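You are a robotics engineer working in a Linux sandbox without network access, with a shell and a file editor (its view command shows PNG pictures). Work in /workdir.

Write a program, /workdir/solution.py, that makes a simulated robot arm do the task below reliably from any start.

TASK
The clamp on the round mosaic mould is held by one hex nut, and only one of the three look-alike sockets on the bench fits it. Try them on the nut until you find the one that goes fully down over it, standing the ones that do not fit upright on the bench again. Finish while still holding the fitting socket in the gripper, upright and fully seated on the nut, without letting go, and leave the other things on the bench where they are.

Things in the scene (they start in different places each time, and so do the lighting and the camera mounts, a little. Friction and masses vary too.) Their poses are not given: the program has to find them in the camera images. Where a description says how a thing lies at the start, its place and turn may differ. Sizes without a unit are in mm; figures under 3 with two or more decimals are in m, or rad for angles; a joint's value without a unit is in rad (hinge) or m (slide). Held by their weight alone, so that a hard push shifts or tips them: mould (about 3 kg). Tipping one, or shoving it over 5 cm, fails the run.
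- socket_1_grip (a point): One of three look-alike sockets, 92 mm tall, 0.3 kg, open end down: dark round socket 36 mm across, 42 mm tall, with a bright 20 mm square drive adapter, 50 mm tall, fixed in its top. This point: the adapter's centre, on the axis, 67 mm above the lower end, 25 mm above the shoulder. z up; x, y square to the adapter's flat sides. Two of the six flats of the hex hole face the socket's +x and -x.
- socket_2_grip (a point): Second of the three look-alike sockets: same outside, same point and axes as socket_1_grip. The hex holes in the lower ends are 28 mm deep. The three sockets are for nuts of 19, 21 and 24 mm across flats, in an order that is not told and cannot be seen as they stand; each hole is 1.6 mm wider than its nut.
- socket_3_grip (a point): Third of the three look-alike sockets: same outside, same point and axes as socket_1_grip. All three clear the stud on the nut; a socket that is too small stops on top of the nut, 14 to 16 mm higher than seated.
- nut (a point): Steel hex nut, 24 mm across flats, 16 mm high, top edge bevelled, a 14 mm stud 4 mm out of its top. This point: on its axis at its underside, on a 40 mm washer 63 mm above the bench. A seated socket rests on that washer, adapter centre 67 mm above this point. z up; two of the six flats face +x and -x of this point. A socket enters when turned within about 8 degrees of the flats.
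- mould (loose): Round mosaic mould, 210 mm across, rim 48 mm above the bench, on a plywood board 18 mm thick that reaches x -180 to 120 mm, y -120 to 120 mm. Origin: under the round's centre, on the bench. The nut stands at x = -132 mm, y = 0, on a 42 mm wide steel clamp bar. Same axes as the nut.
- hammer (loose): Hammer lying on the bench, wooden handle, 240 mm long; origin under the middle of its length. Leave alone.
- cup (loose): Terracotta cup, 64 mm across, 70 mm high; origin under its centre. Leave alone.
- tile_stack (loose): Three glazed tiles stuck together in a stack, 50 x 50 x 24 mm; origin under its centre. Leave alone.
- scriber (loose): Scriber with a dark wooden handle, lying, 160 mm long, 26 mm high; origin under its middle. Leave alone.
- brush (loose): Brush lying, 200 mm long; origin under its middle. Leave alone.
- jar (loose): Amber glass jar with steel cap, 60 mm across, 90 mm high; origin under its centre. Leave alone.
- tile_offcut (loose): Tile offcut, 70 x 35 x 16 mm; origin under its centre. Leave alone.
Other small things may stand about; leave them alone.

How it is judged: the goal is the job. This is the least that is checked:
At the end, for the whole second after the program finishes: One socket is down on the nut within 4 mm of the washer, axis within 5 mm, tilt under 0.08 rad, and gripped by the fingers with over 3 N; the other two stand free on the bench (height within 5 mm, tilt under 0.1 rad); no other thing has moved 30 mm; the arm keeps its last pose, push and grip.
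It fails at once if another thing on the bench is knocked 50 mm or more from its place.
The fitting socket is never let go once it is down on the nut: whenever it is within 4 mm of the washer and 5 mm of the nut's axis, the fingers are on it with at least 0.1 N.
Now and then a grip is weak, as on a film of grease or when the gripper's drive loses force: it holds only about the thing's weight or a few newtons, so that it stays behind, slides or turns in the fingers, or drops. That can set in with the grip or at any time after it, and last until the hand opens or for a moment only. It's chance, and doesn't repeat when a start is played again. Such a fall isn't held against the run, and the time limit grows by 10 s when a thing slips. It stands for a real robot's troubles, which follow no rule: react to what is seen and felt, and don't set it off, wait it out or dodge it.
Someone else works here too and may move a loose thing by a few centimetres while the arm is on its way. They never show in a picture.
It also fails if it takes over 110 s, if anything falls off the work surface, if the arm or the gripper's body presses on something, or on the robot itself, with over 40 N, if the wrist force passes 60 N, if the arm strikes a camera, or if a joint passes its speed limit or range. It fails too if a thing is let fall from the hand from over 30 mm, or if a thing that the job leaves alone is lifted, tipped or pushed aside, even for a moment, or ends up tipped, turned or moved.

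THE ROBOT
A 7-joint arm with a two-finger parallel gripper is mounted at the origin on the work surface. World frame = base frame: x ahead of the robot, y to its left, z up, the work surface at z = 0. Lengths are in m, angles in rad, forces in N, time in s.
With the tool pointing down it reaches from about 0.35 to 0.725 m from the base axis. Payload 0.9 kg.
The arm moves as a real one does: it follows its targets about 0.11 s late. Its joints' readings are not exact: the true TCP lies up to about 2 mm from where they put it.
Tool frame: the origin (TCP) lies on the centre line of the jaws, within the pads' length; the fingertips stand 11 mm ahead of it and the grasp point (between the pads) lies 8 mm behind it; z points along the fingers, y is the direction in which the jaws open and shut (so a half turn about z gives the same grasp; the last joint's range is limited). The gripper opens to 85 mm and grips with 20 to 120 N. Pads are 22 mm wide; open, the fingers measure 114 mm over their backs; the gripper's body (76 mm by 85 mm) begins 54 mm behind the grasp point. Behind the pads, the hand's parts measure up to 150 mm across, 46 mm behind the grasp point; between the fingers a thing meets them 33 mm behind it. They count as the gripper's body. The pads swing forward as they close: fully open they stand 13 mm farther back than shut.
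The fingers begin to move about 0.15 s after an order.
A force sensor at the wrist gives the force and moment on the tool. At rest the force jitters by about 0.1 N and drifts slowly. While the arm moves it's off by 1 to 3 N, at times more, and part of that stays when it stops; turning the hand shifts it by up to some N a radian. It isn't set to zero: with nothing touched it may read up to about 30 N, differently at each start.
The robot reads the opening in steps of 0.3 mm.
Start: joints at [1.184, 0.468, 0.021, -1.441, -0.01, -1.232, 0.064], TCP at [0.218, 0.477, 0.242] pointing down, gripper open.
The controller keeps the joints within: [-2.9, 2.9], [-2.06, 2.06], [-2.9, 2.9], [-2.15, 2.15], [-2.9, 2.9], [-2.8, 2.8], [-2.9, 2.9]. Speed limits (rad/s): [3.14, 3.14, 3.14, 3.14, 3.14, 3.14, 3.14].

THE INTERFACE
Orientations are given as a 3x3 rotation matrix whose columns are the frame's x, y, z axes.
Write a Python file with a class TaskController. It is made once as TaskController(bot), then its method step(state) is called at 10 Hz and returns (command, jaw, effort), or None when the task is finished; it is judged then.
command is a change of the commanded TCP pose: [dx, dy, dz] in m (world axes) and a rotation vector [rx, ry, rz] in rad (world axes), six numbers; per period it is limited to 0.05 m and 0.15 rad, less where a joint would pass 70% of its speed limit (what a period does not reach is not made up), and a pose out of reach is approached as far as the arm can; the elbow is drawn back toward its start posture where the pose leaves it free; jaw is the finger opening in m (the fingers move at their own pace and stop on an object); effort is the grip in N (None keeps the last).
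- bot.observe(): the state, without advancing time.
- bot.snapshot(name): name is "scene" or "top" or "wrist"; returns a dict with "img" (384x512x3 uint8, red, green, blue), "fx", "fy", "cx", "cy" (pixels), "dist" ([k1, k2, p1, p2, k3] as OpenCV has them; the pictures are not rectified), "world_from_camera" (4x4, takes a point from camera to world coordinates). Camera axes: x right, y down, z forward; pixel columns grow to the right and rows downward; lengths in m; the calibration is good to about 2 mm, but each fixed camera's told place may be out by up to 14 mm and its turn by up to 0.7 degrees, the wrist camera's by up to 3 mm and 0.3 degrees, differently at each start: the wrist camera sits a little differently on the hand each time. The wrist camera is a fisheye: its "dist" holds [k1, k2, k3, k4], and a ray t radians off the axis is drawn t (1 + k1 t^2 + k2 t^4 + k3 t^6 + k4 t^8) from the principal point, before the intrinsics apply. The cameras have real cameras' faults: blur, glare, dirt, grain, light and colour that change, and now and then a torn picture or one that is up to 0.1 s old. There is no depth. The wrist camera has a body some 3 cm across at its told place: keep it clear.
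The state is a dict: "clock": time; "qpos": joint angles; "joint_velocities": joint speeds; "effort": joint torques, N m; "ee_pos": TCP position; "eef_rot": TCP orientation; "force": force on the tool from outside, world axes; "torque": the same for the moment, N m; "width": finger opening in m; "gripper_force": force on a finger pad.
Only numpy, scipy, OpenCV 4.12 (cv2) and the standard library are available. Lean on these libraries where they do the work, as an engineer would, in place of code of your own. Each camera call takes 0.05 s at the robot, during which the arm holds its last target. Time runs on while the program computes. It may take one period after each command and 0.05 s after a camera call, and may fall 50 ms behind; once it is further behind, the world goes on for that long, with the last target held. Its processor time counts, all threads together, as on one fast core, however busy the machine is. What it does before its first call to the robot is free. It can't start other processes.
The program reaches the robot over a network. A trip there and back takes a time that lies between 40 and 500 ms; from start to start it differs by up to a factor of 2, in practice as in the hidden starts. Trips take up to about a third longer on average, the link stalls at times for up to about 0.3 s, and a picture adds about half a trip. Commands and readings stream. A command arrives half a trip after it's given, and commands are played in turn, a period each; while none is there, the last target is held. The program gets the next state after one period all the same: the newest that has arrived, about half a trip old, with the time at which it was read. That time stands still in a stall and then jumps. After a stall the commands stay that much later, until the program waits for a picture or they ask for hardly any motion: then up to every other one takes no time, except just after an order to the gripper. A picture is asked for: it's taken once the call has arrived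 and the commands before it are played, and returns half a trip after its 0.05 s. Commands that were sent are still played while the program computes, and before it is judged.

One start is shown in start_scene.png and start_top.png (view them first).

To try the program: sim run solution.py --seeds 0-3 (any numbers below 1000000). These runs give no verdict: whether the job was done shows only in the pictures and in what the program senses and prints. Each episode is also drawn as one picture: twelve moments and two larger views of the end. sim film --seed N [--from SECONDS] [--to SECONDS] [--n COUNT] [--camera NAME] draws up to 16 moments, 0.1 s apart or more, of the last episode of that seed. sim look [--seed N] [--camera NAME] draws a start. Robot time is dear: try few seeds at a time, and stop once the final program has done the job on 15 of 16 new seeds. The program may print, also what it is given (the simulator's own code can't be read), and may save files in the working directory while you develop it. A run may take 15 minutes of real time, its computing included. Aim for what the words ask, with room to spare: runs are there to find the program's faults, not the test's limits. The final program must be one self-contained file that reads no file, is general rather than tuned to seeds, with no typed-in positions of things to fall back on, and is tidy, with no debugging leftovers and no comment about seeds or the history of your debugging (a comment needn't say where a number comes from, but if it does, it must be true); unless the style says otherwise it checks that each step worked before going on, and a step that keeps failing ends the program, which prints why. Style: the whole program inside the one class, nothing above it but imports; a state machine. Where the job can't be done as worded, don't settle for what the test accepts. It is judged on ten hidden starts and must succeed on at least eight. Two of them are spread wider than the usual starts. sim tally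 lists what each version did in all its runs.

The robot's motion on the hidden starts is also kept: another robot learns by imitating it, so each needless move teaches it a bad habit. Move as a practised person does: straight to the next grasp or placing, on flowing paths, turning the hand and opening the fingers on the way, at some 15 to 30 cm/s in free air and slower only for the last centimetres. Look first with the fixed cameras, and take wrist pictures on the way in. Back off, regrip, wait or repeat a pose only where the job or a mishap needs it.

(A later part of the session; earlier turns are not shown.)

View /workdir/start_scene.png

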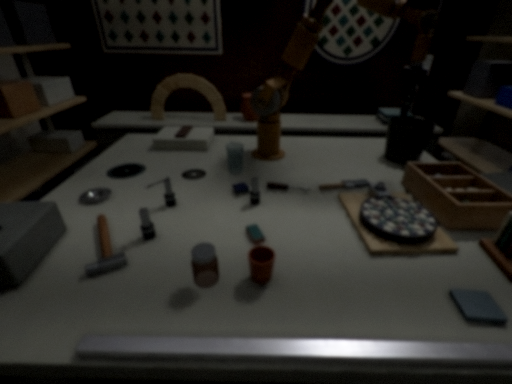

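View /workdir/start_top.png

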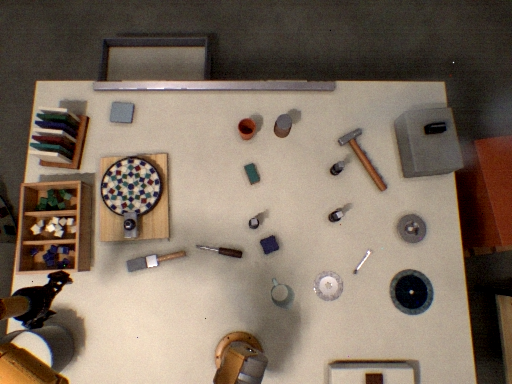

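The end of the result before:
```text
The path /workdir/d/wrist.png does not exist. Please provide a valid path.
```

```bash
cd /workdir; ls d; cat > v.py <<'E'
import pickle,cv2,numpy as np,glob
P=[pickle.load(open(f,'rb')) for f in sorted(glob.glob('d/p*.pkl'))]
for c in ('top','scene','wrist'):
    ims=[p[c]['img'][...,::-1] for p in P]
    ims+=[ims[0]*0]*(12-len(ims))
    cv2.imwrite(f'd/{c}.png',np.vstack([np.hstack(ims[i:i+3]) for i in range(0,12,3)]))
E
python3 v.py; ls pics
```

View /workdir/d/top.png

View /workdir/d/scene.png

View /workdir/d/wrist.png

```text
p00.pkl
p01.pkl
p02.pkl
p03.pkl
p04.pkl
p05.pkl
p06.pkl
p07.pkl
p08.pkl
p09.pkl
p10.pkl
```

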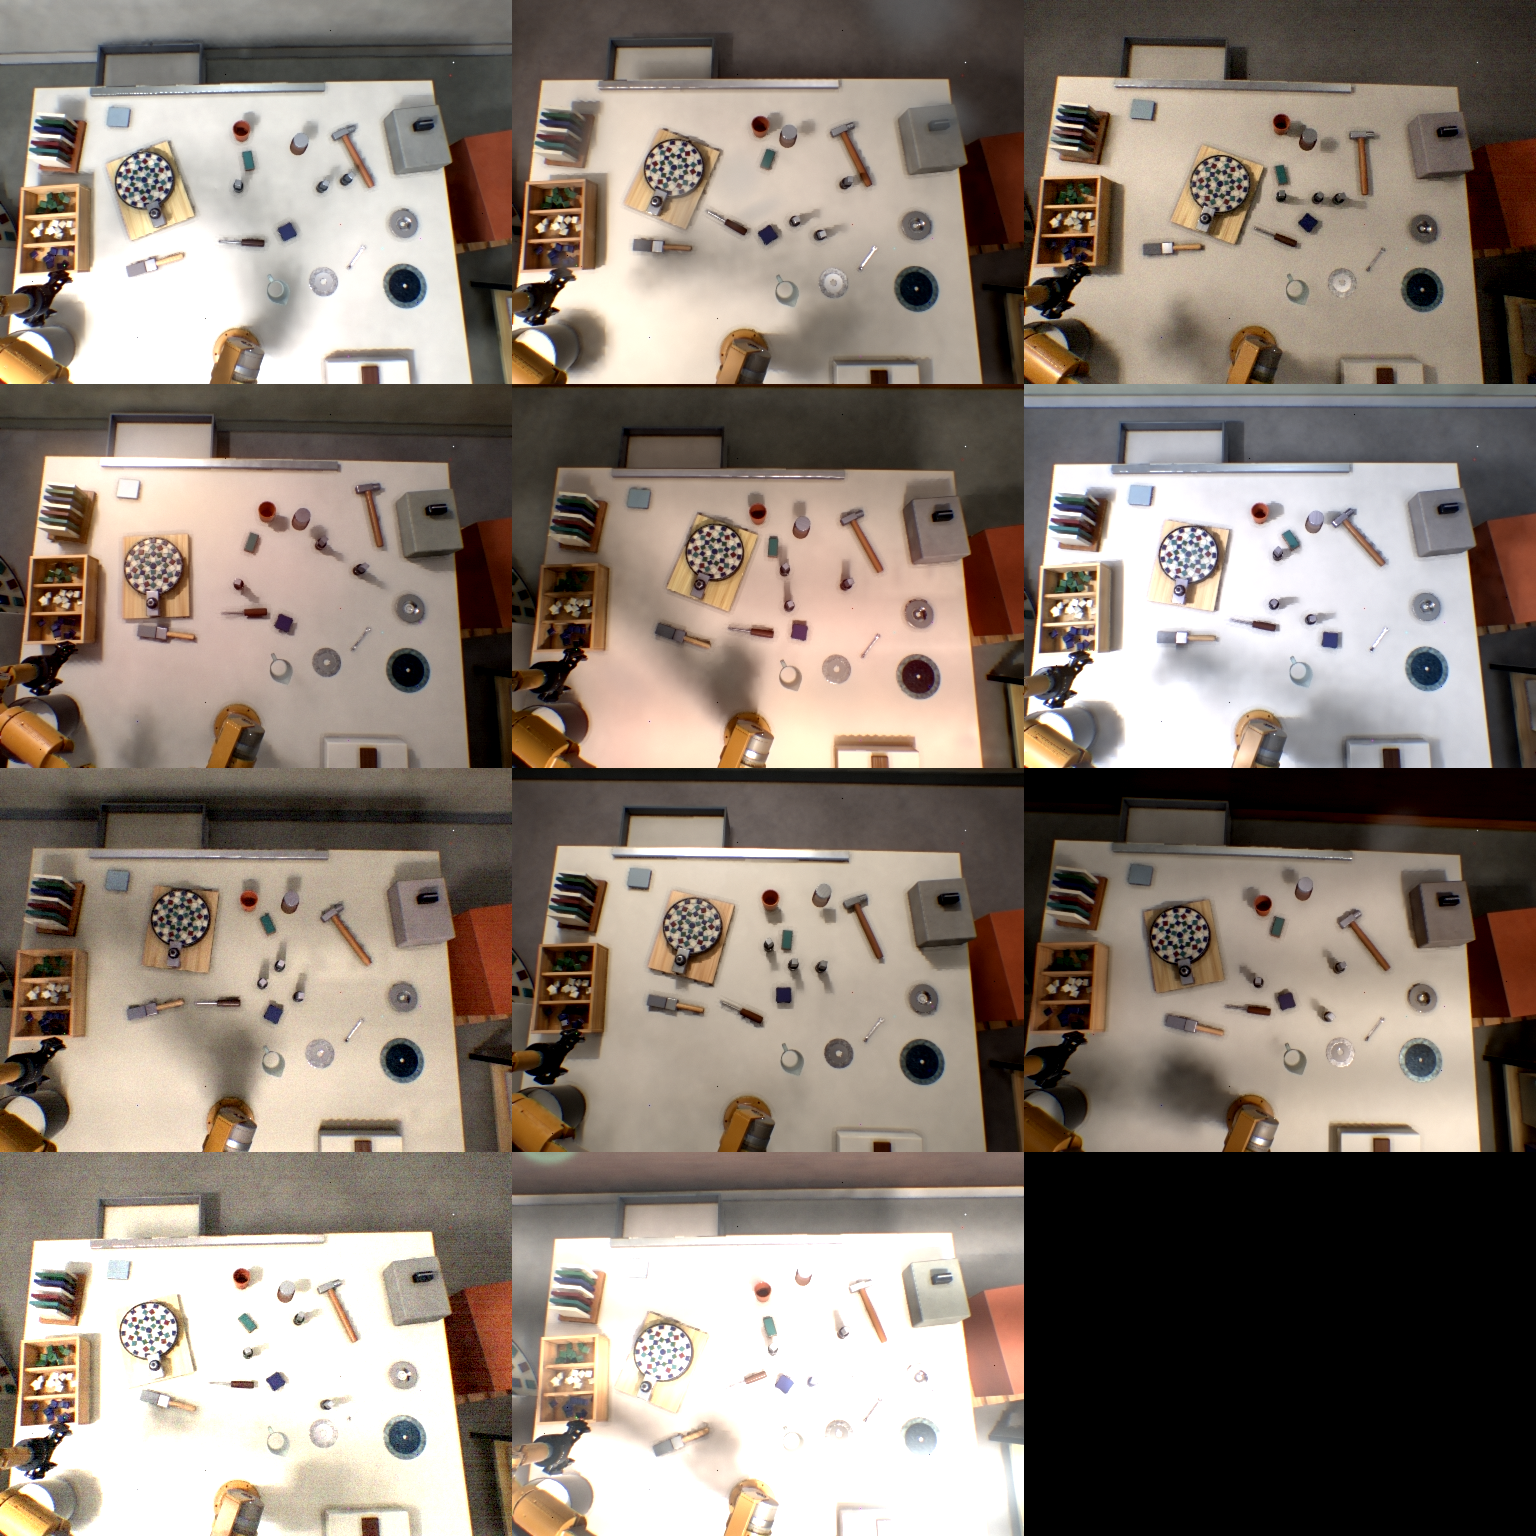

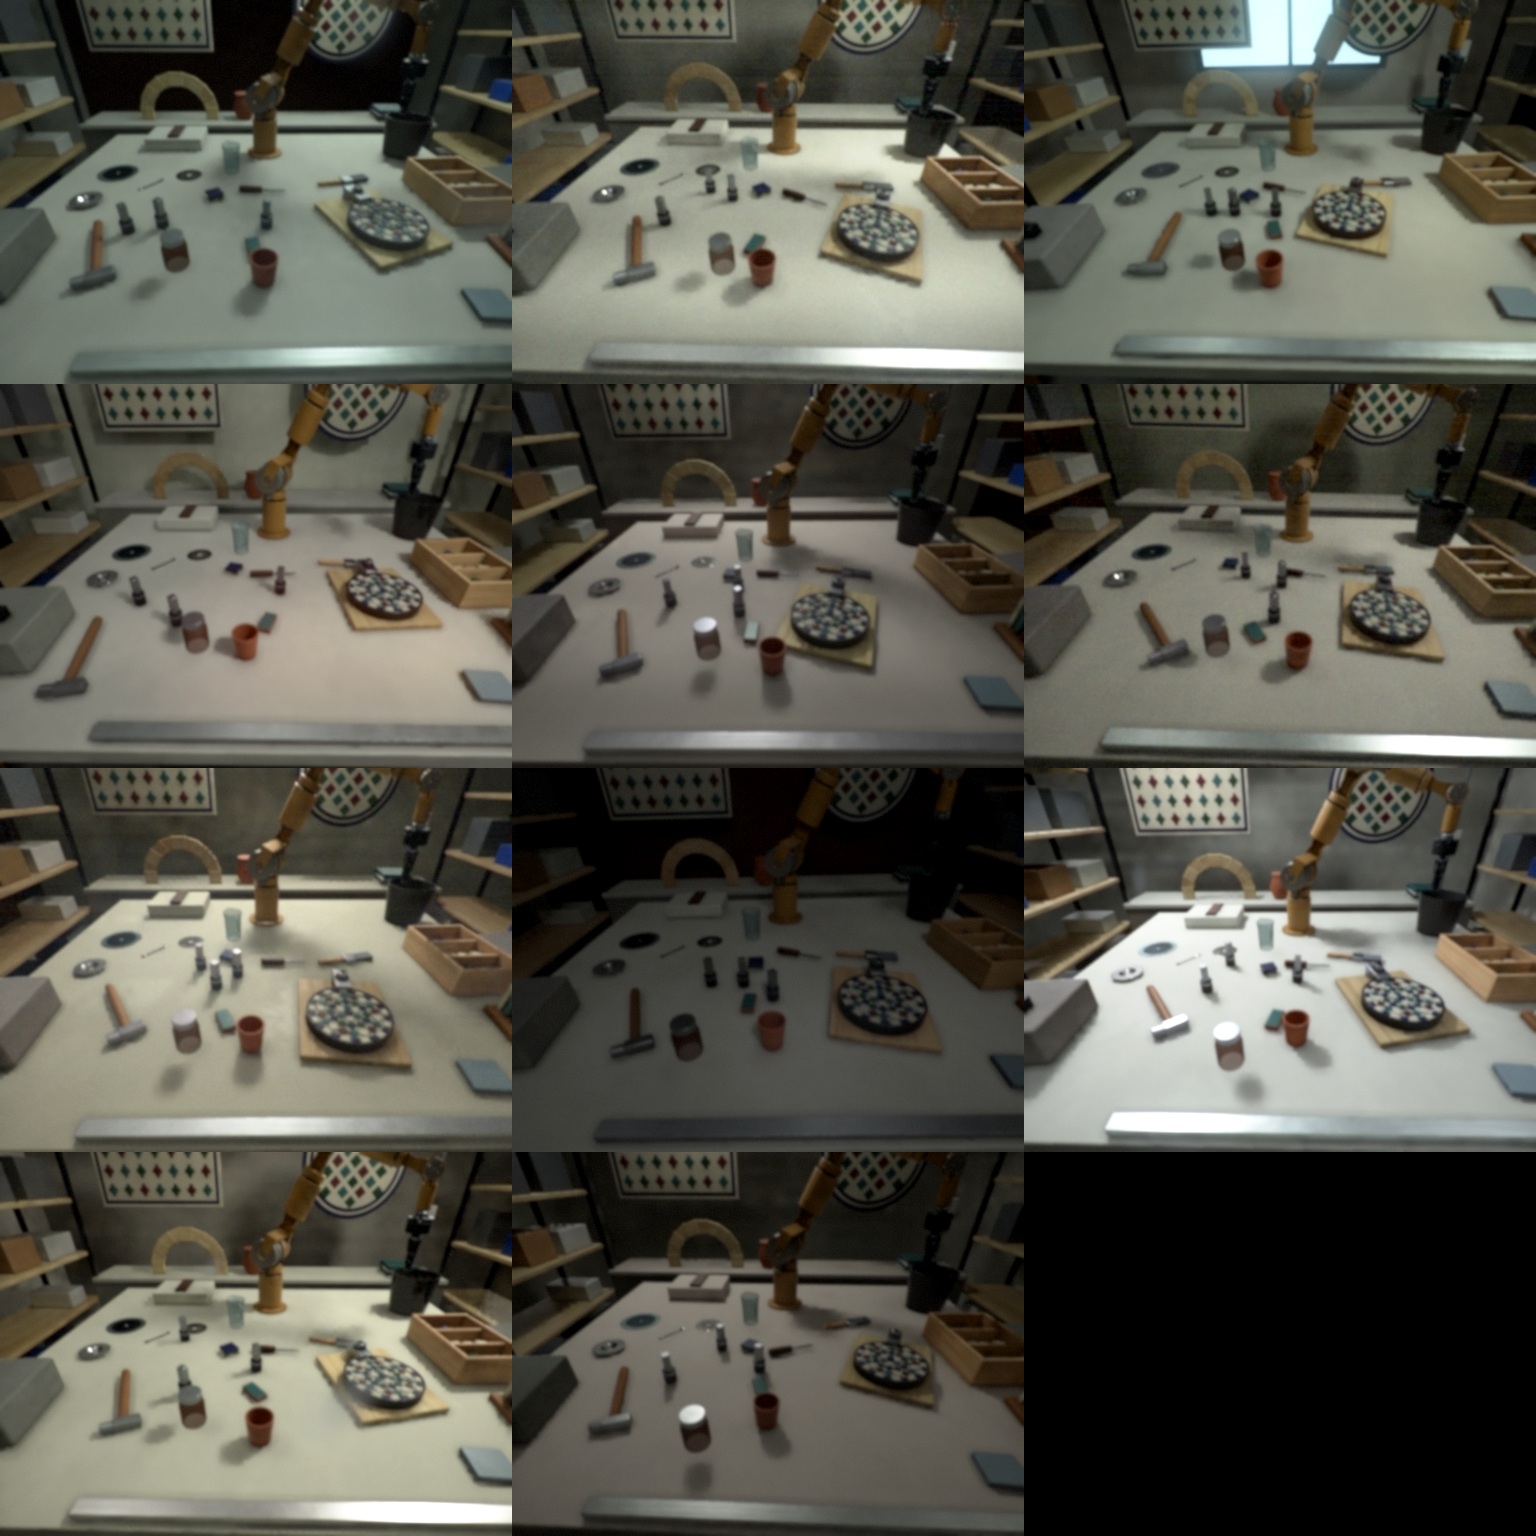

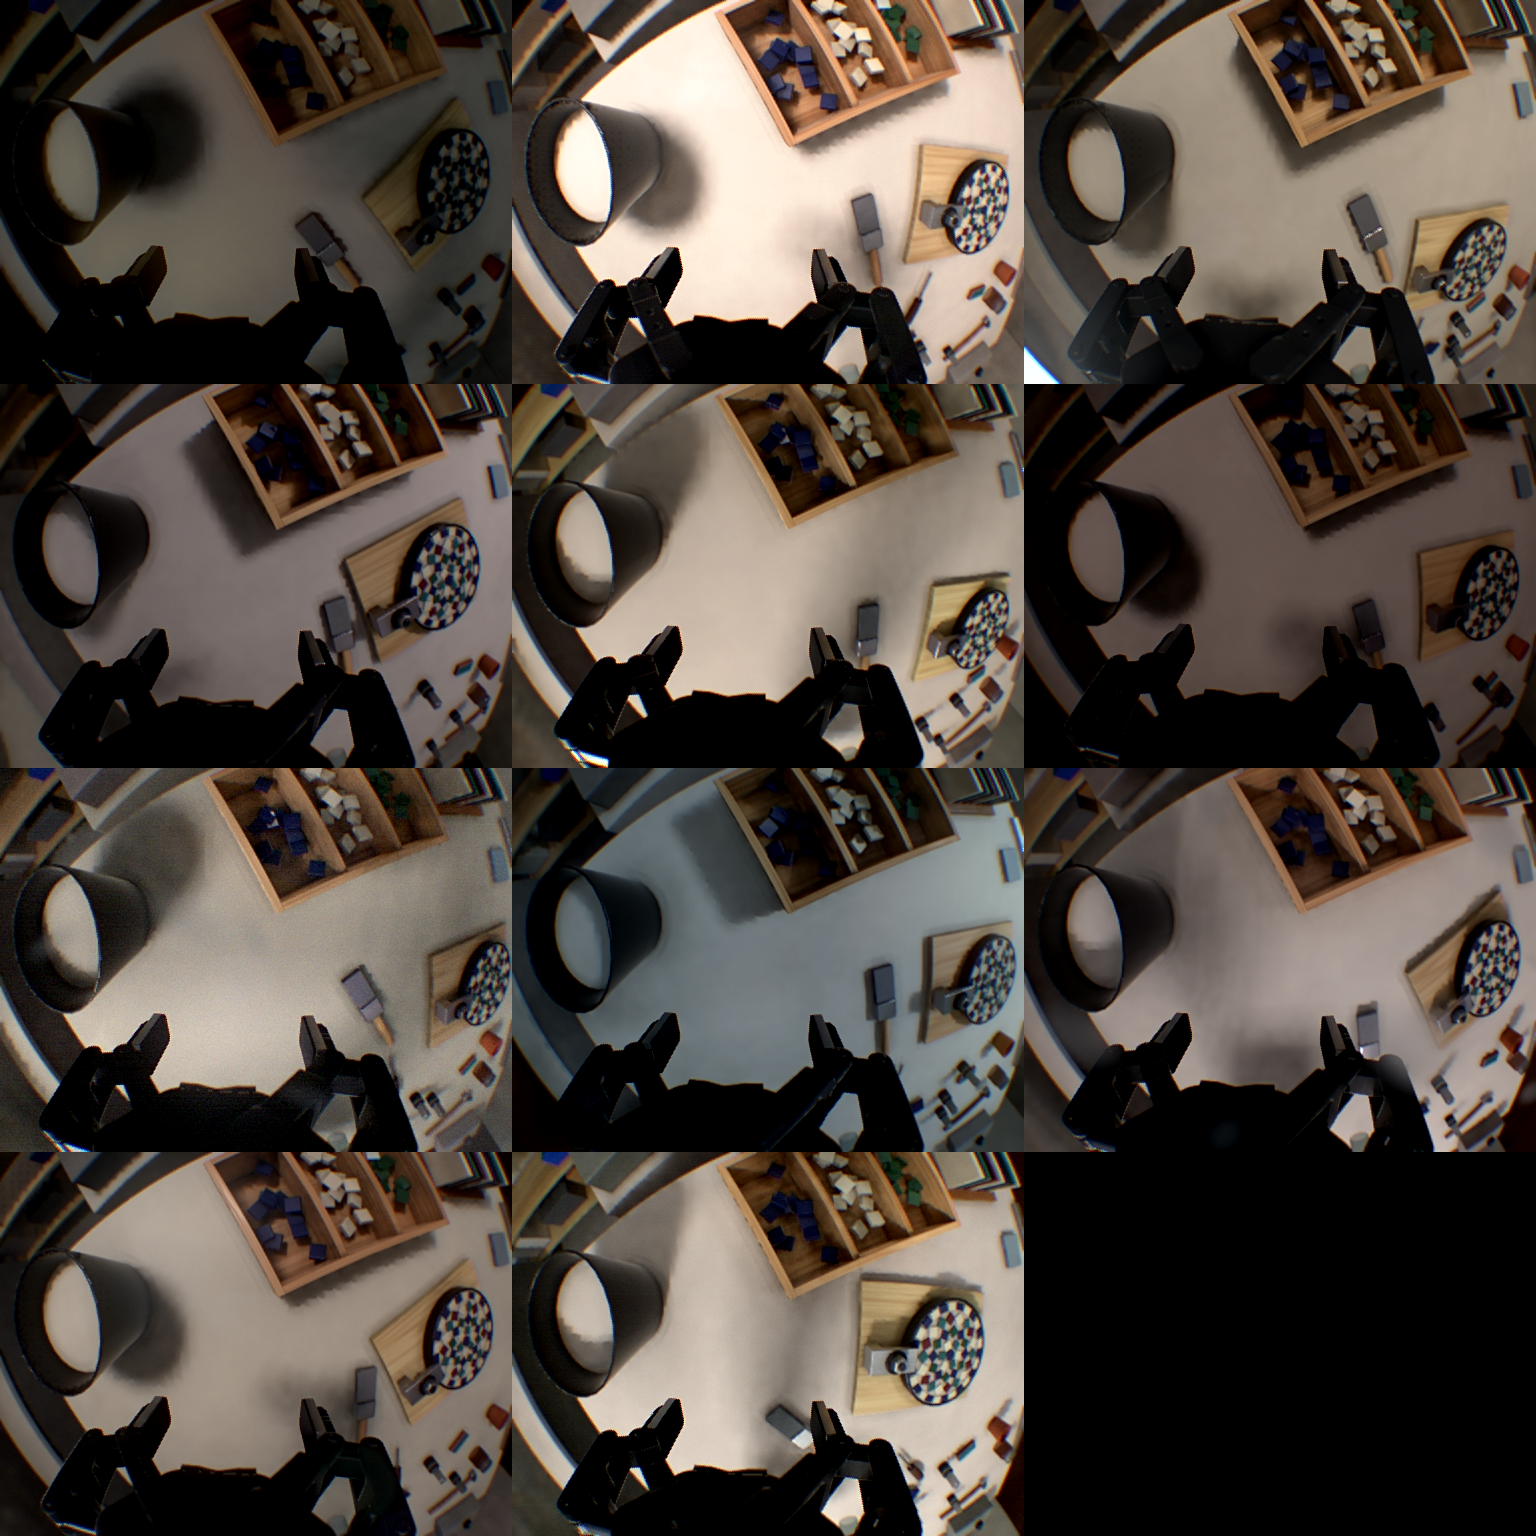

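```bash
cd /workdir; cat > v2.py <<'E'
import pickle,cv2,numpy as np,glob
P=[pickle.load(open(f,'rb')) for f in sorted(glob.glob('d/p*.pkl'))]
np.set_printoptions(precision=4,suppress=True)
for p in P[:3]:
    T=np.eye(4);T[:3,:3]=p['st']['eef_rot'];T[:3,3]=p['st']['ee_pos']
    print(np.linalg.inv(T)@p['wrist']['world_from_camera'])
ims=[cv2.resize(p['top']['img'][100:260,90:390,::-1],None,fx=3,fy=3,interpolation=cv2.INTER_CUBIC) for p in [P[i] for i in (0,2,3,8,9,10)]]
cv2.imwrite('d/a.png',np.vstack([np.hstack(ims[i:i+2]) for i in range(0,6,2)]))
E
python3 v2.py
```

View /workdir/d/a.png

```text
[[ 0.0009 -0.949  -0.3154  0.0813]
 [ 1.      0.001  -0.0003  0.0182]
 [ 0.0006 -0.3154  0.949  -0.1327]
 [ 0.      0.      0.      1.    ]]
[[ 0.0009 -0.949  -0.3154  0.0813]
 [ 1.      0.0011 -0.0003  0.0182]
 [ 0.0006 -0.3154  0.949  -0.1327]
 [ 0.      0.      0.      1.    ]]
[[ 0.0008 -0.9489 -0.3154  0.0812]
 [ 1.      0.001  -0.0003  0.0182]
 [ 0.0006 -0.3154  0.9489 -0.1327]
 [ 0.      0.      0.      1.    ]]
```

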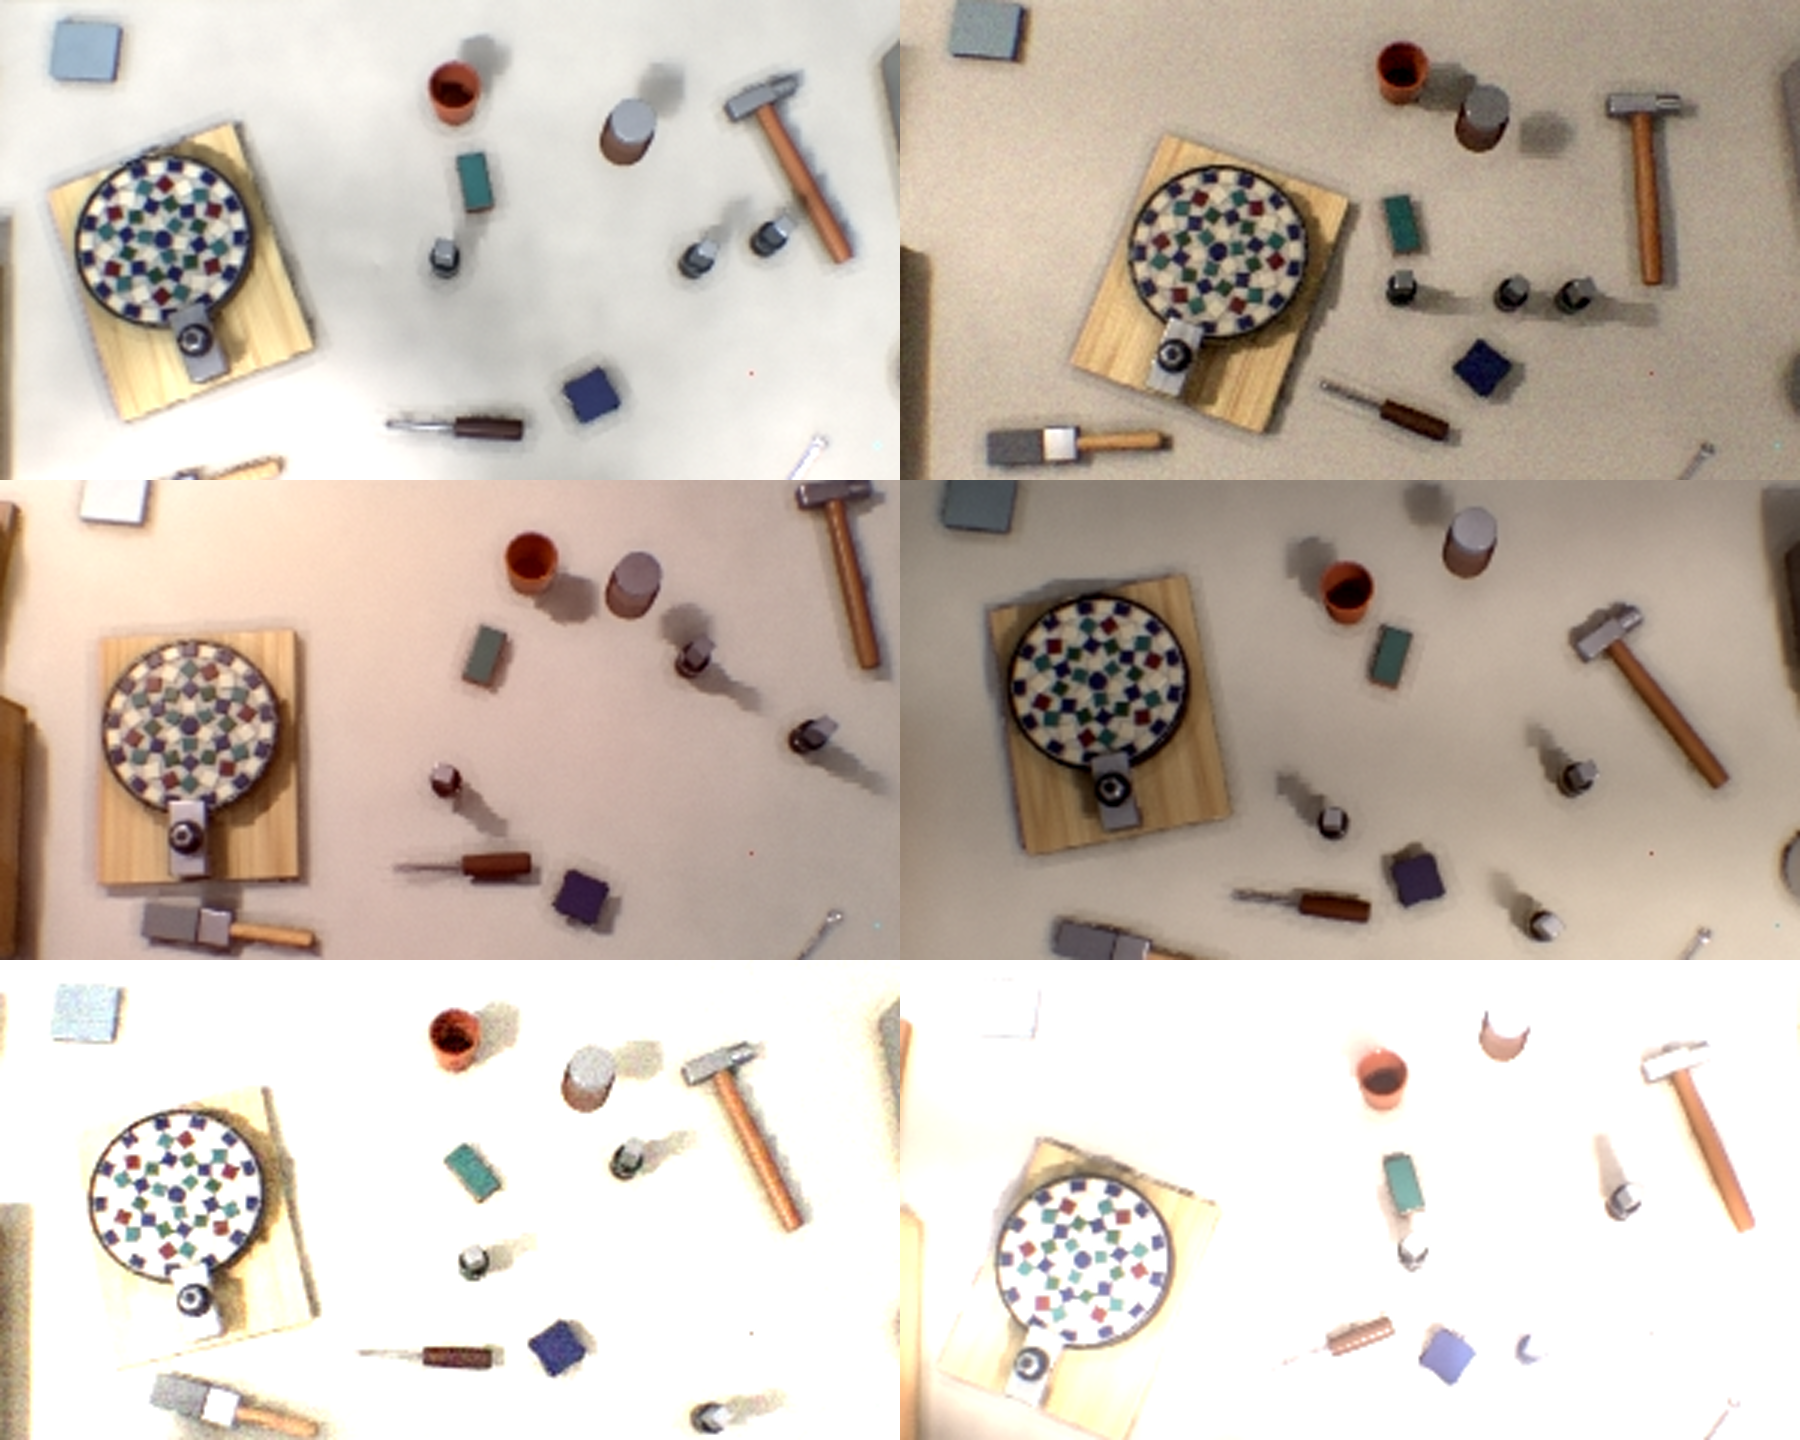

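```bash
cd /workdir; cat > det.py <<'E'
import pickle,cv2,numpy as np,glob,time
from scipy import ndimage
def project(pic,pts):
    T=pic['world_from_camera']; pts=np.asarray(pts,float)
    c=(pts-T[:3,3])@T[:3,:3]; x,y,z=c[...,0],c[...,1],c[...,2]; k=pic['dist']
    if len(k)==4:
        r=np.hypot(x,y)+1e-12; t=np.arctan2(r,z); t2=t*t
        s=t*(1+t2*(k[0]+t2*(k[1]+t2*(k[2]+t2*k[3]))))/r; u,v=x*s,y*s
    else:
        x,y=x/z,y/z; r2=x*x+y*y; s=1+r2*(k[0]+r2*(k[1]+r2*k[4]))
        u=x*s+2*k[2]*x*y+k[3]*(r2+2*x*x); v=y*s+k[2]*(r2+2*y*y)+2*k[3]*x*y
    return np.stack([pic['fx']*u+pic['cx'],pic['fy']*v+pic['cy']],-1)
def sample(im,uv):
    sh=uv.shape[:-1]; uv=uv.astype(np.float32).reshape(-1,sh[-1],2)
    o=cv2.remap(im,uv,None,cv2.INTER_LINEAR,borderMode=cv2.BORDER_REPLICATE)
    return o.reshape(sh+im.shape[2:])
def grid(xr,yr,step,z):
    X,Y=np.meshgrid(np.arange(xr[0],xr[1],step),np.arange(yr[0],yr[1],step),indexing='ij')
    return np.stack([X,Y,np.full_like(X,z)],-1)
def ring(r,z,n):
    a=np.arange(n)*2*np.pi/n
    return np.stack([r*np.cos(a),r*np.sin(a),np.full(n,z)],-1)
def gray(p): return np.log(p['img'].astype(np.float32).mean(2)+12)
def mould(p):
    g=gray(p); step=.003
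    G=grid((.15,.9),(-.55,.65),step,.048); V=sample(g,project(p,G))
    d=np.hypot(*np.mgrid[-42:43,-42:43])*step
    rim=(abs(d-.102)<.003)*1.; out=(abs(d-.113)<.004)*1.; ins=(abs(d-.091)<.004)*1.
    f=lambda k:cv2.filter2D(V,-1,(k/k.sum()).astype(np.float32))
    S=np.minimum(f(out),f(ins))-f(rim)
    i=np.unravel_index(S.argmax(),S.shape); c=G[i]
    return c,S.max(),np.sort(S[np.linalg.norm(G-c,axis=-1)>.03])[-1]
if __name__=='__main__':
    P=[pickle.load(open(f,'rb')) for f in sorted(glob.glob('d/p*.pkl'))]
    ims=[]
    for p in P:
        t=time.time(); c,s,s2=mould(p['top']); print(c,s,s2,time.time()-t)
        G=grid((c[0]-.2,c[0]+.2),(c[1]-.2,c[1]+.2),.001,.048)
        ims.append(sample(p['top']['img'],project(p['top'],G))[::-1,::-1,::-1])
    ims.append(ims[0]*0)
    cv2.imwrite('d/a.png',np.vstack([np.hstack(ims[i:i+4]) for i in range(0,12,4)]))
E
python3 det.py
```

View /workdir/d/a.png

```text
[0.582 0.335 0.048] 0.3978362 0.16460514 0.034571170806884766
[0.633 0.242 0.048] 0.39219666 0.1571393 0.029486417770385742
[0.576 0.131 0.048] 0.4675541 0.21066475 0.026414871215820312
[0.546 0.299 0.048] 0.3600397 0.21978807 0.024832963943481445
[0.621 0.128 0.048] 0.54916143 0.27070928 0.02795863151550293
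[0.612 0.236 0.048] 0.46655607 0.28753233 0.024448156356811523
[0.687 0.182 0.048] 0.7429607 0.4138608 0.024662494659423828
[0.651 0.212 0.048] 0.5446129 0.20145416 0.02670764923095703
[0.618 0.257 0.048] 0.70166945 0.32242227 0.024745702743530273
[0.615 0.305 0.048] 0.39660454 0.16431093 0.02781081199645996
[0.498 0.308 0.048] 0.25212145 0.14578676 0.0244290828704834
Traceback (most recent call last):
  File "/workdir/det.py", line 41, in <module>
    cv2.imwrite('d/a.png',np.vstack([np.hstack(ims[i:i+4]) for i in range(0,12,4)]))
                                     ~~~~~~~~~^^^^^^^^^^^^
ValueError: all the input array dimensions except for the concatenation axis must match exactly, but along dimension 0, the array at index 0 has size 401 and the array at index 1 has size 400
```

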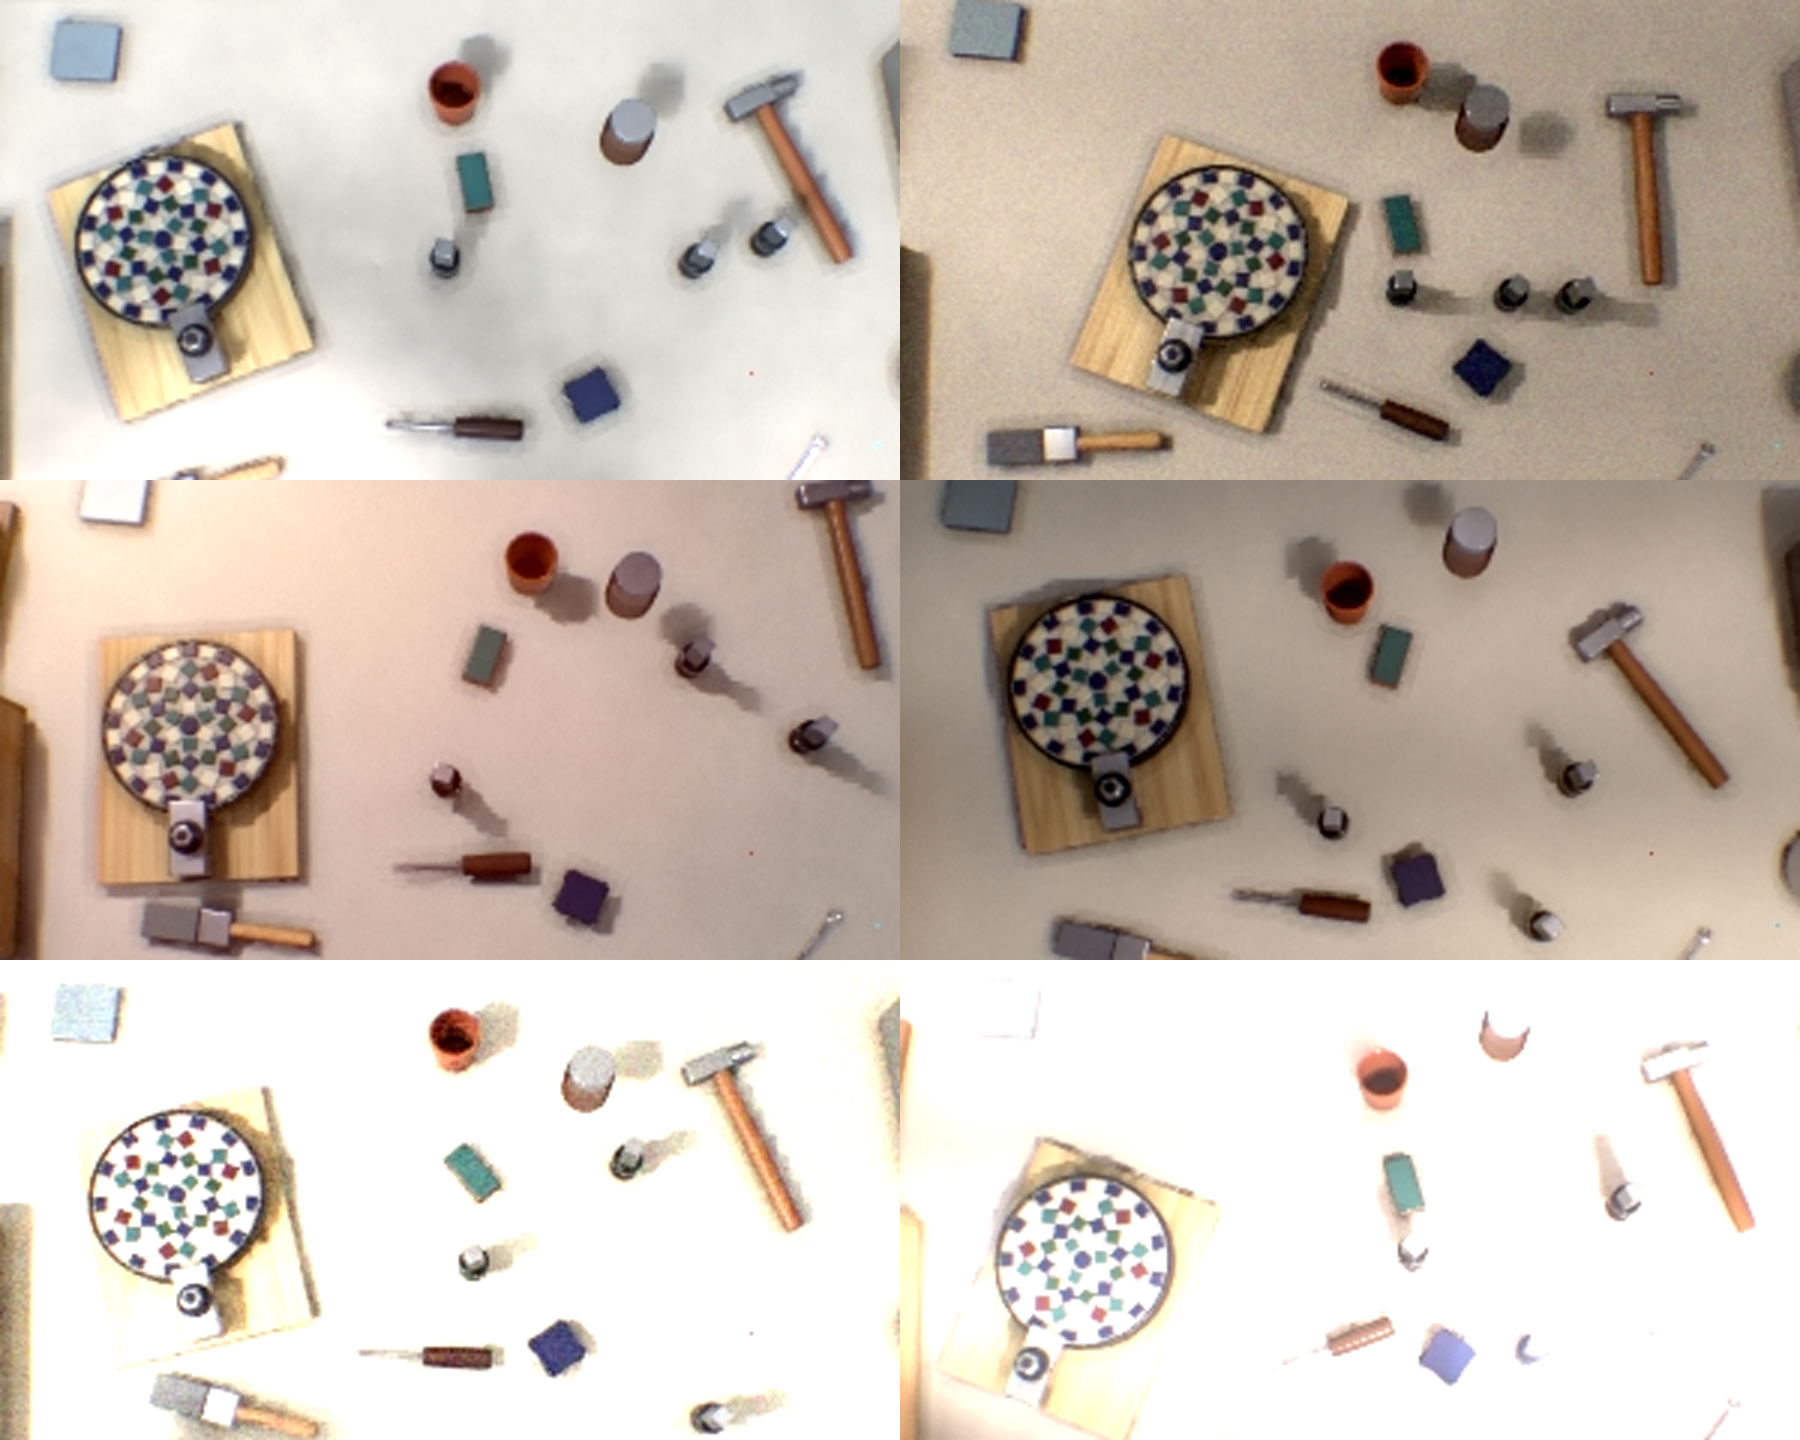

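```bash
cd /workdir; cat > det2.py <<'E'
from det import *
def nut(p,c):
    g=gray(p)
    a=np.radians(np.arange(0,360,1.))[:,None]; r=.132+np.arange(-.008,.0081,.002)[None]
    N=np.stack([c[0]-r*np.cos(a),c[1]-r*np.sin(a),0*a+0*r],-1).reshape(-1,1,3)
    f=lambda pts:sample(g,project(p,N+pts))
    dark=f(ring(.016,.064,16)); mid=f(ring(.003,.083,4)).mean(1); out=f(ring(.025,.062,16)).mean(1)
    S=(mid+out)/2-dark.mean(1)-dark.std(1)
    i=S.argmax(); far=np.linalg.norm(N[:,0]-N[i,0],axis=1)>.03
    return N[i,0],S[i],S[far].max()
def likeness(p,xy):
    """how well an upright socket at each xy explains picture"""
    img=p['gray']
    B=np.c_[xy,np.zeros(len(xy))]
    ray=p['world_from_camera'][:3,3]-(B+[0,0,.04]); ray/=np.linalg.norm(ray,axis=1)[:,None]
    cos=ray[:,2:]; sin=np.sqrt(1-cos**2)+1e-9
    eu=np.cross([0,0,1.],ray)/sin; ev=np.cross(ray,eu)
    u,w=[m.ravel()[None] for m in np.meshgrid(np.linspace(-.033,.033,15),np.linspace(0,1,21))]
    lo=-.018*cos-.014; hi=np.maximum(.092*sin+.012*cos,.042*sin+.018*cos)+.012
    v=lo+w*(hi-lo)
    o=B+[0,0,.04]
    uv0=project(p,o); du=(project(p,o+.01*eu)-uv0)/.01; dv=(project(p,o+.01*ev)-uv0)/.01
    I=sample(img,uv0[:,None]+u[...,None]*du[:,None]+(v-.04*sin)[...,None]*dv[:,None])
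    soft=1.0/np.linalg.norm(du,axis=1)[:,None]*p['blur']
    def mask(r,z0,z1):
        dvv=(v-np.clip(v,z0*sin,z1*sin))/cos
        return np.clip(.5+(r-np.hypot(u,dvv))/(2*soft),0,1)
    cap=mask(.0113,.092,.092); ad=mask(.0113,.042,.092); body=mask(.018,0,.042)*(1-ad)
    X=np.stack([body,ad,cap],-1); X-=X.mean(1,keepdims=True); I0=I-I.mean(1,keepdims=True)
    A=X.transpose(0,2,1)@X+.3*np.eye(3); b=(X*I0[...,None]).sum(1)
    k=np.linalg.solve(A,b[...,None])[...,0]
    r2=(k*b).sum(1)/((I0**2).sum(1)+I.shape[1]*(.03*I.mean(1))**2+1)
    return r2*np.clip(-k[:,0]/(.2*I.mean(1)+1),0,1)*np.clip(1+(k[:,1]+k[:,2]-k[:,0])/np.abs(k[:,0]),0.5,1.3)/1.3
def sockets(top,scene,c):
    for p,b in((top,.8),(scene,1.8)): p['gray']=p['img'].astype(np.float32).mean(2); p['blur']=b
    step=.004
    G=grid((.2,.85),(-.6,.55),step,.03); V=sample(gray(top),project(top,G))
    D=cv2.GaussianBlur(V,(0,0),7)-cv2.GaussianBlur(V,(0,0),3)
    rad=np.hypot(G[...,0],G[...,1])
    pk=(D==ndimage.maximum_filter(D,7))&(D>.01)&(rad>.3)&(rad<.8)&(np.hypot(G[...,0]-c[0],G[...,1]-c[1])>.16)
    C=G[pk][np.argsort(-D[pk])[:60],:2]
    off=grid((-.012,.0121),(-.012,.0121),.004,0)[...,:2].reshape(-1,2)
    S=likeness(top,(C[:,None]+off).reshape(-1,2)).reshape(len(C),-1)
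    C=C+off[S.argmax(1)]; S=S.max(1); o=np.argsort(-S)[:10]; C=C[o];S=S[o]
    off=grid((-.04,.0401),(-.035,.0351),.005,0)[...,:2].reshape(-1,2)
    S2=likeness(scene,(C[:,None]+off).reshape(-1,2)).reshape(len(C),-1)
    tot=np.sort(S[:,None]*S2,0)[-3:].sum(0); j=tot.argmax()
    near=np.linalg.norm(off-off[j],axis=1)<.011
    return C,S,S2[:,near].max(1),off[j]
if __name__=='__main__':
    np.set_printoptions(precision=3,suppress=True,linewidth=150)
    P=[pickle.load(open(f,'rb')) for f in sorted(glob.glob('d/p*.pkl'))]
    ims=[]
    for p in P:
        t=time.time(); c,s,s2=mould(p['top']); n,s,s2=nut(p['top'],c); C,S,S2,o=sockets(p['top'],p['scene'],c)
        print(n,round(s,2),round(s2,2),o,time.time()-t); print('  ',S,'\n  ',S2); 
        im=p['top']['img'][...,::-1].copy(); k=np.argsort(-S*S2); print('  ',C[k[:3]].ravel())
        for i,j in enumerate(k[:5]):
            cv2.circle(im,tuple(project(p['top'],[*C[j],.03]).astype(int).tolist()),12,(0,255,0) if i<3 else (0,0,255))
        cv2.circle(im,tuple(project(p['top'],n+[0,0,.07]).astype(int).tolist()),9,(255,0,255))
        ims.append(im[60:330])
    ims.append(ims[0]*0)
    cv2.imwrite('d/a.png',np.vstack([np.hstack(ims[i:i+3]) for i in range(0,12,3)]))
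E
python3 det2.py
```

View /workdir/d/a.png

```text
[0.46  0.291 0.   ] 0.26 0.0 [ 0.03 -0.02] 0.24760818481445312
   [0.858 0.781 0.744 0.51  0.451 0.433 0.408 0.394 0.393 0.392] 
   [0.732 0.788 0.836 0.151 0.177 0.024 0.145 0.345 0.497 0.411]
   [ 0.548 -0.292  0.572 -0.38   0.556  0.004]
[0.513 0.298 0.   ] 0.13 -0.0 [-0.025 -0.005] 0.19068622589111328
   [0.726 0.713 0.673 0.508 0.507 0.482 0.436 0.394 0.343 0.34 ] 
   [0.281 0.859 0.869 0.213 0.153 0.327 0.448 0.377 0.502 0.321]
   [ 0.576 -0.356  0.444 -0.172  0.396 -0.256]
[0.45  0.177 0.   ] 0.21 0.01 [-0.    0.01] 0.18210411071777344
   [0.756 0.736 0.629 0.542 0.48  0.406 0.395 0.391 0.37  0.338] 
   [0.68  0.25  0.836 0.602 0.411 0.449 0.282 0.365 0.432 0.028]
   [ 0.532 -0.288  0.536 -0.216  0.736 -0.256]
[0.418 0.297 0.   ] 0.08 0.01 [-0.    0.01] 0.18932032585144043
   [0.775 0.596 0.571 0.451 0.396 0.351 0.327 0.323 0.313 0.308] 
   [0.863 0.735 0.52  0.345 0.067 0.232 0.197 0.206 0.197 0.349]
   [ 0.556 -0.432  0.492  0.     0.648 -0.292]
[0.5   0.175 0.   ] 0.35 -0.01 [ 0.005 -0.005] 0.1900475025177002
   [0.713 0.704 0.58  0.54  0.453 0.444 0.348 0.331 0.323 0.314] 
   [0.697 0.813 0.02  0.155 0.149 0.065 0.473 0.418 0.268 0.504]
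   [ 0.512 -0.336  0.56  -0.12   0.348  0.312]
[0.483 0.263 0.   ] 0.14 -0.0 [-0.    -0.005] 0.176652193069458
   [0.721 0.63  0.58  0.573 0.44  0.381 0.368 0.364 0.364 0.332] 
   [0.71  0.708 0.51  0.355 0.305 0.419 0.286 0.282 0.399 0.7  ]
   [ 0.38  -0.184  0.608 -0.072  0.432 -0.056]
[0.56  0.198 0.   ] 0.31 -0.01 [0.01  0.005] 0.2007615566253662
   [0.632 0.619 0.61  0.589 0.431 0.403 0.38  0.371 0.363 0.349] 
   [0.502 0.583 0.61  0.228 0.409 0.066 0.449 0.31  0.389 0.372]
   [ 0.42  -0.236  0.464 -0.108  0.528 -0.168]
[0.525 0.243 0.   ] 0.21 0.02 [-0.01  0.01] 0.18279314041137695
   [0.69  0.68  0.634 0.482 0.469 0.469 0.409 0.404 0.379 0.348] 
   [0.921 0.785 0.636 0.136 0.156 0.294 0.092 0.282 0.351 0.108]
   [ 0.52  -0.244  0.588 -0.06   0.524 -0.144]
[0.491 0.23  0.   ] 0.72 0.02 [0.02 0.01] 0.18298077583312988
   [0.681 0.588 0.569 0.502 0.454 0.383 0.345 0.342 0.302 0.297] 
   [0.791 0.447 0.674 0.284 0.261 0.263 0.614 0.022 0.005 0.   ]
   [ 0.524 -0.304  0.352 -0.256  0.464 -0.02 ]
[0.487 0.28  0.   ] 0.1 0.0 [-0.02  0.  ] 0.18570780754089355
   [0.805 0.775 0.739 0.459 0.394 0.391 0.371 0.359 0.355 0.331] 
   [0.449 0.578 0.544 0.246 0.17  0.167 0.293 0.175 0.    0.409]
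   [ 0.336 -0.308  0.528 -0.044  0.648 -0.232]
[0.377 0.362 0.   ] 0.16 -0.0 [ 0.01 -0.01] 0.1628434658050537
   [0.704 0.618 0.574 0.561 0.462 0.421 0.376 0.359 0.304 0.29 ] 
   [0.759 0.394 0.759 0.501 0.07  0.452 0.478 0.36  0.274 0.468]
   [ 0.572 -0.328  0.396 -0.216  0.508 -0.076]
```

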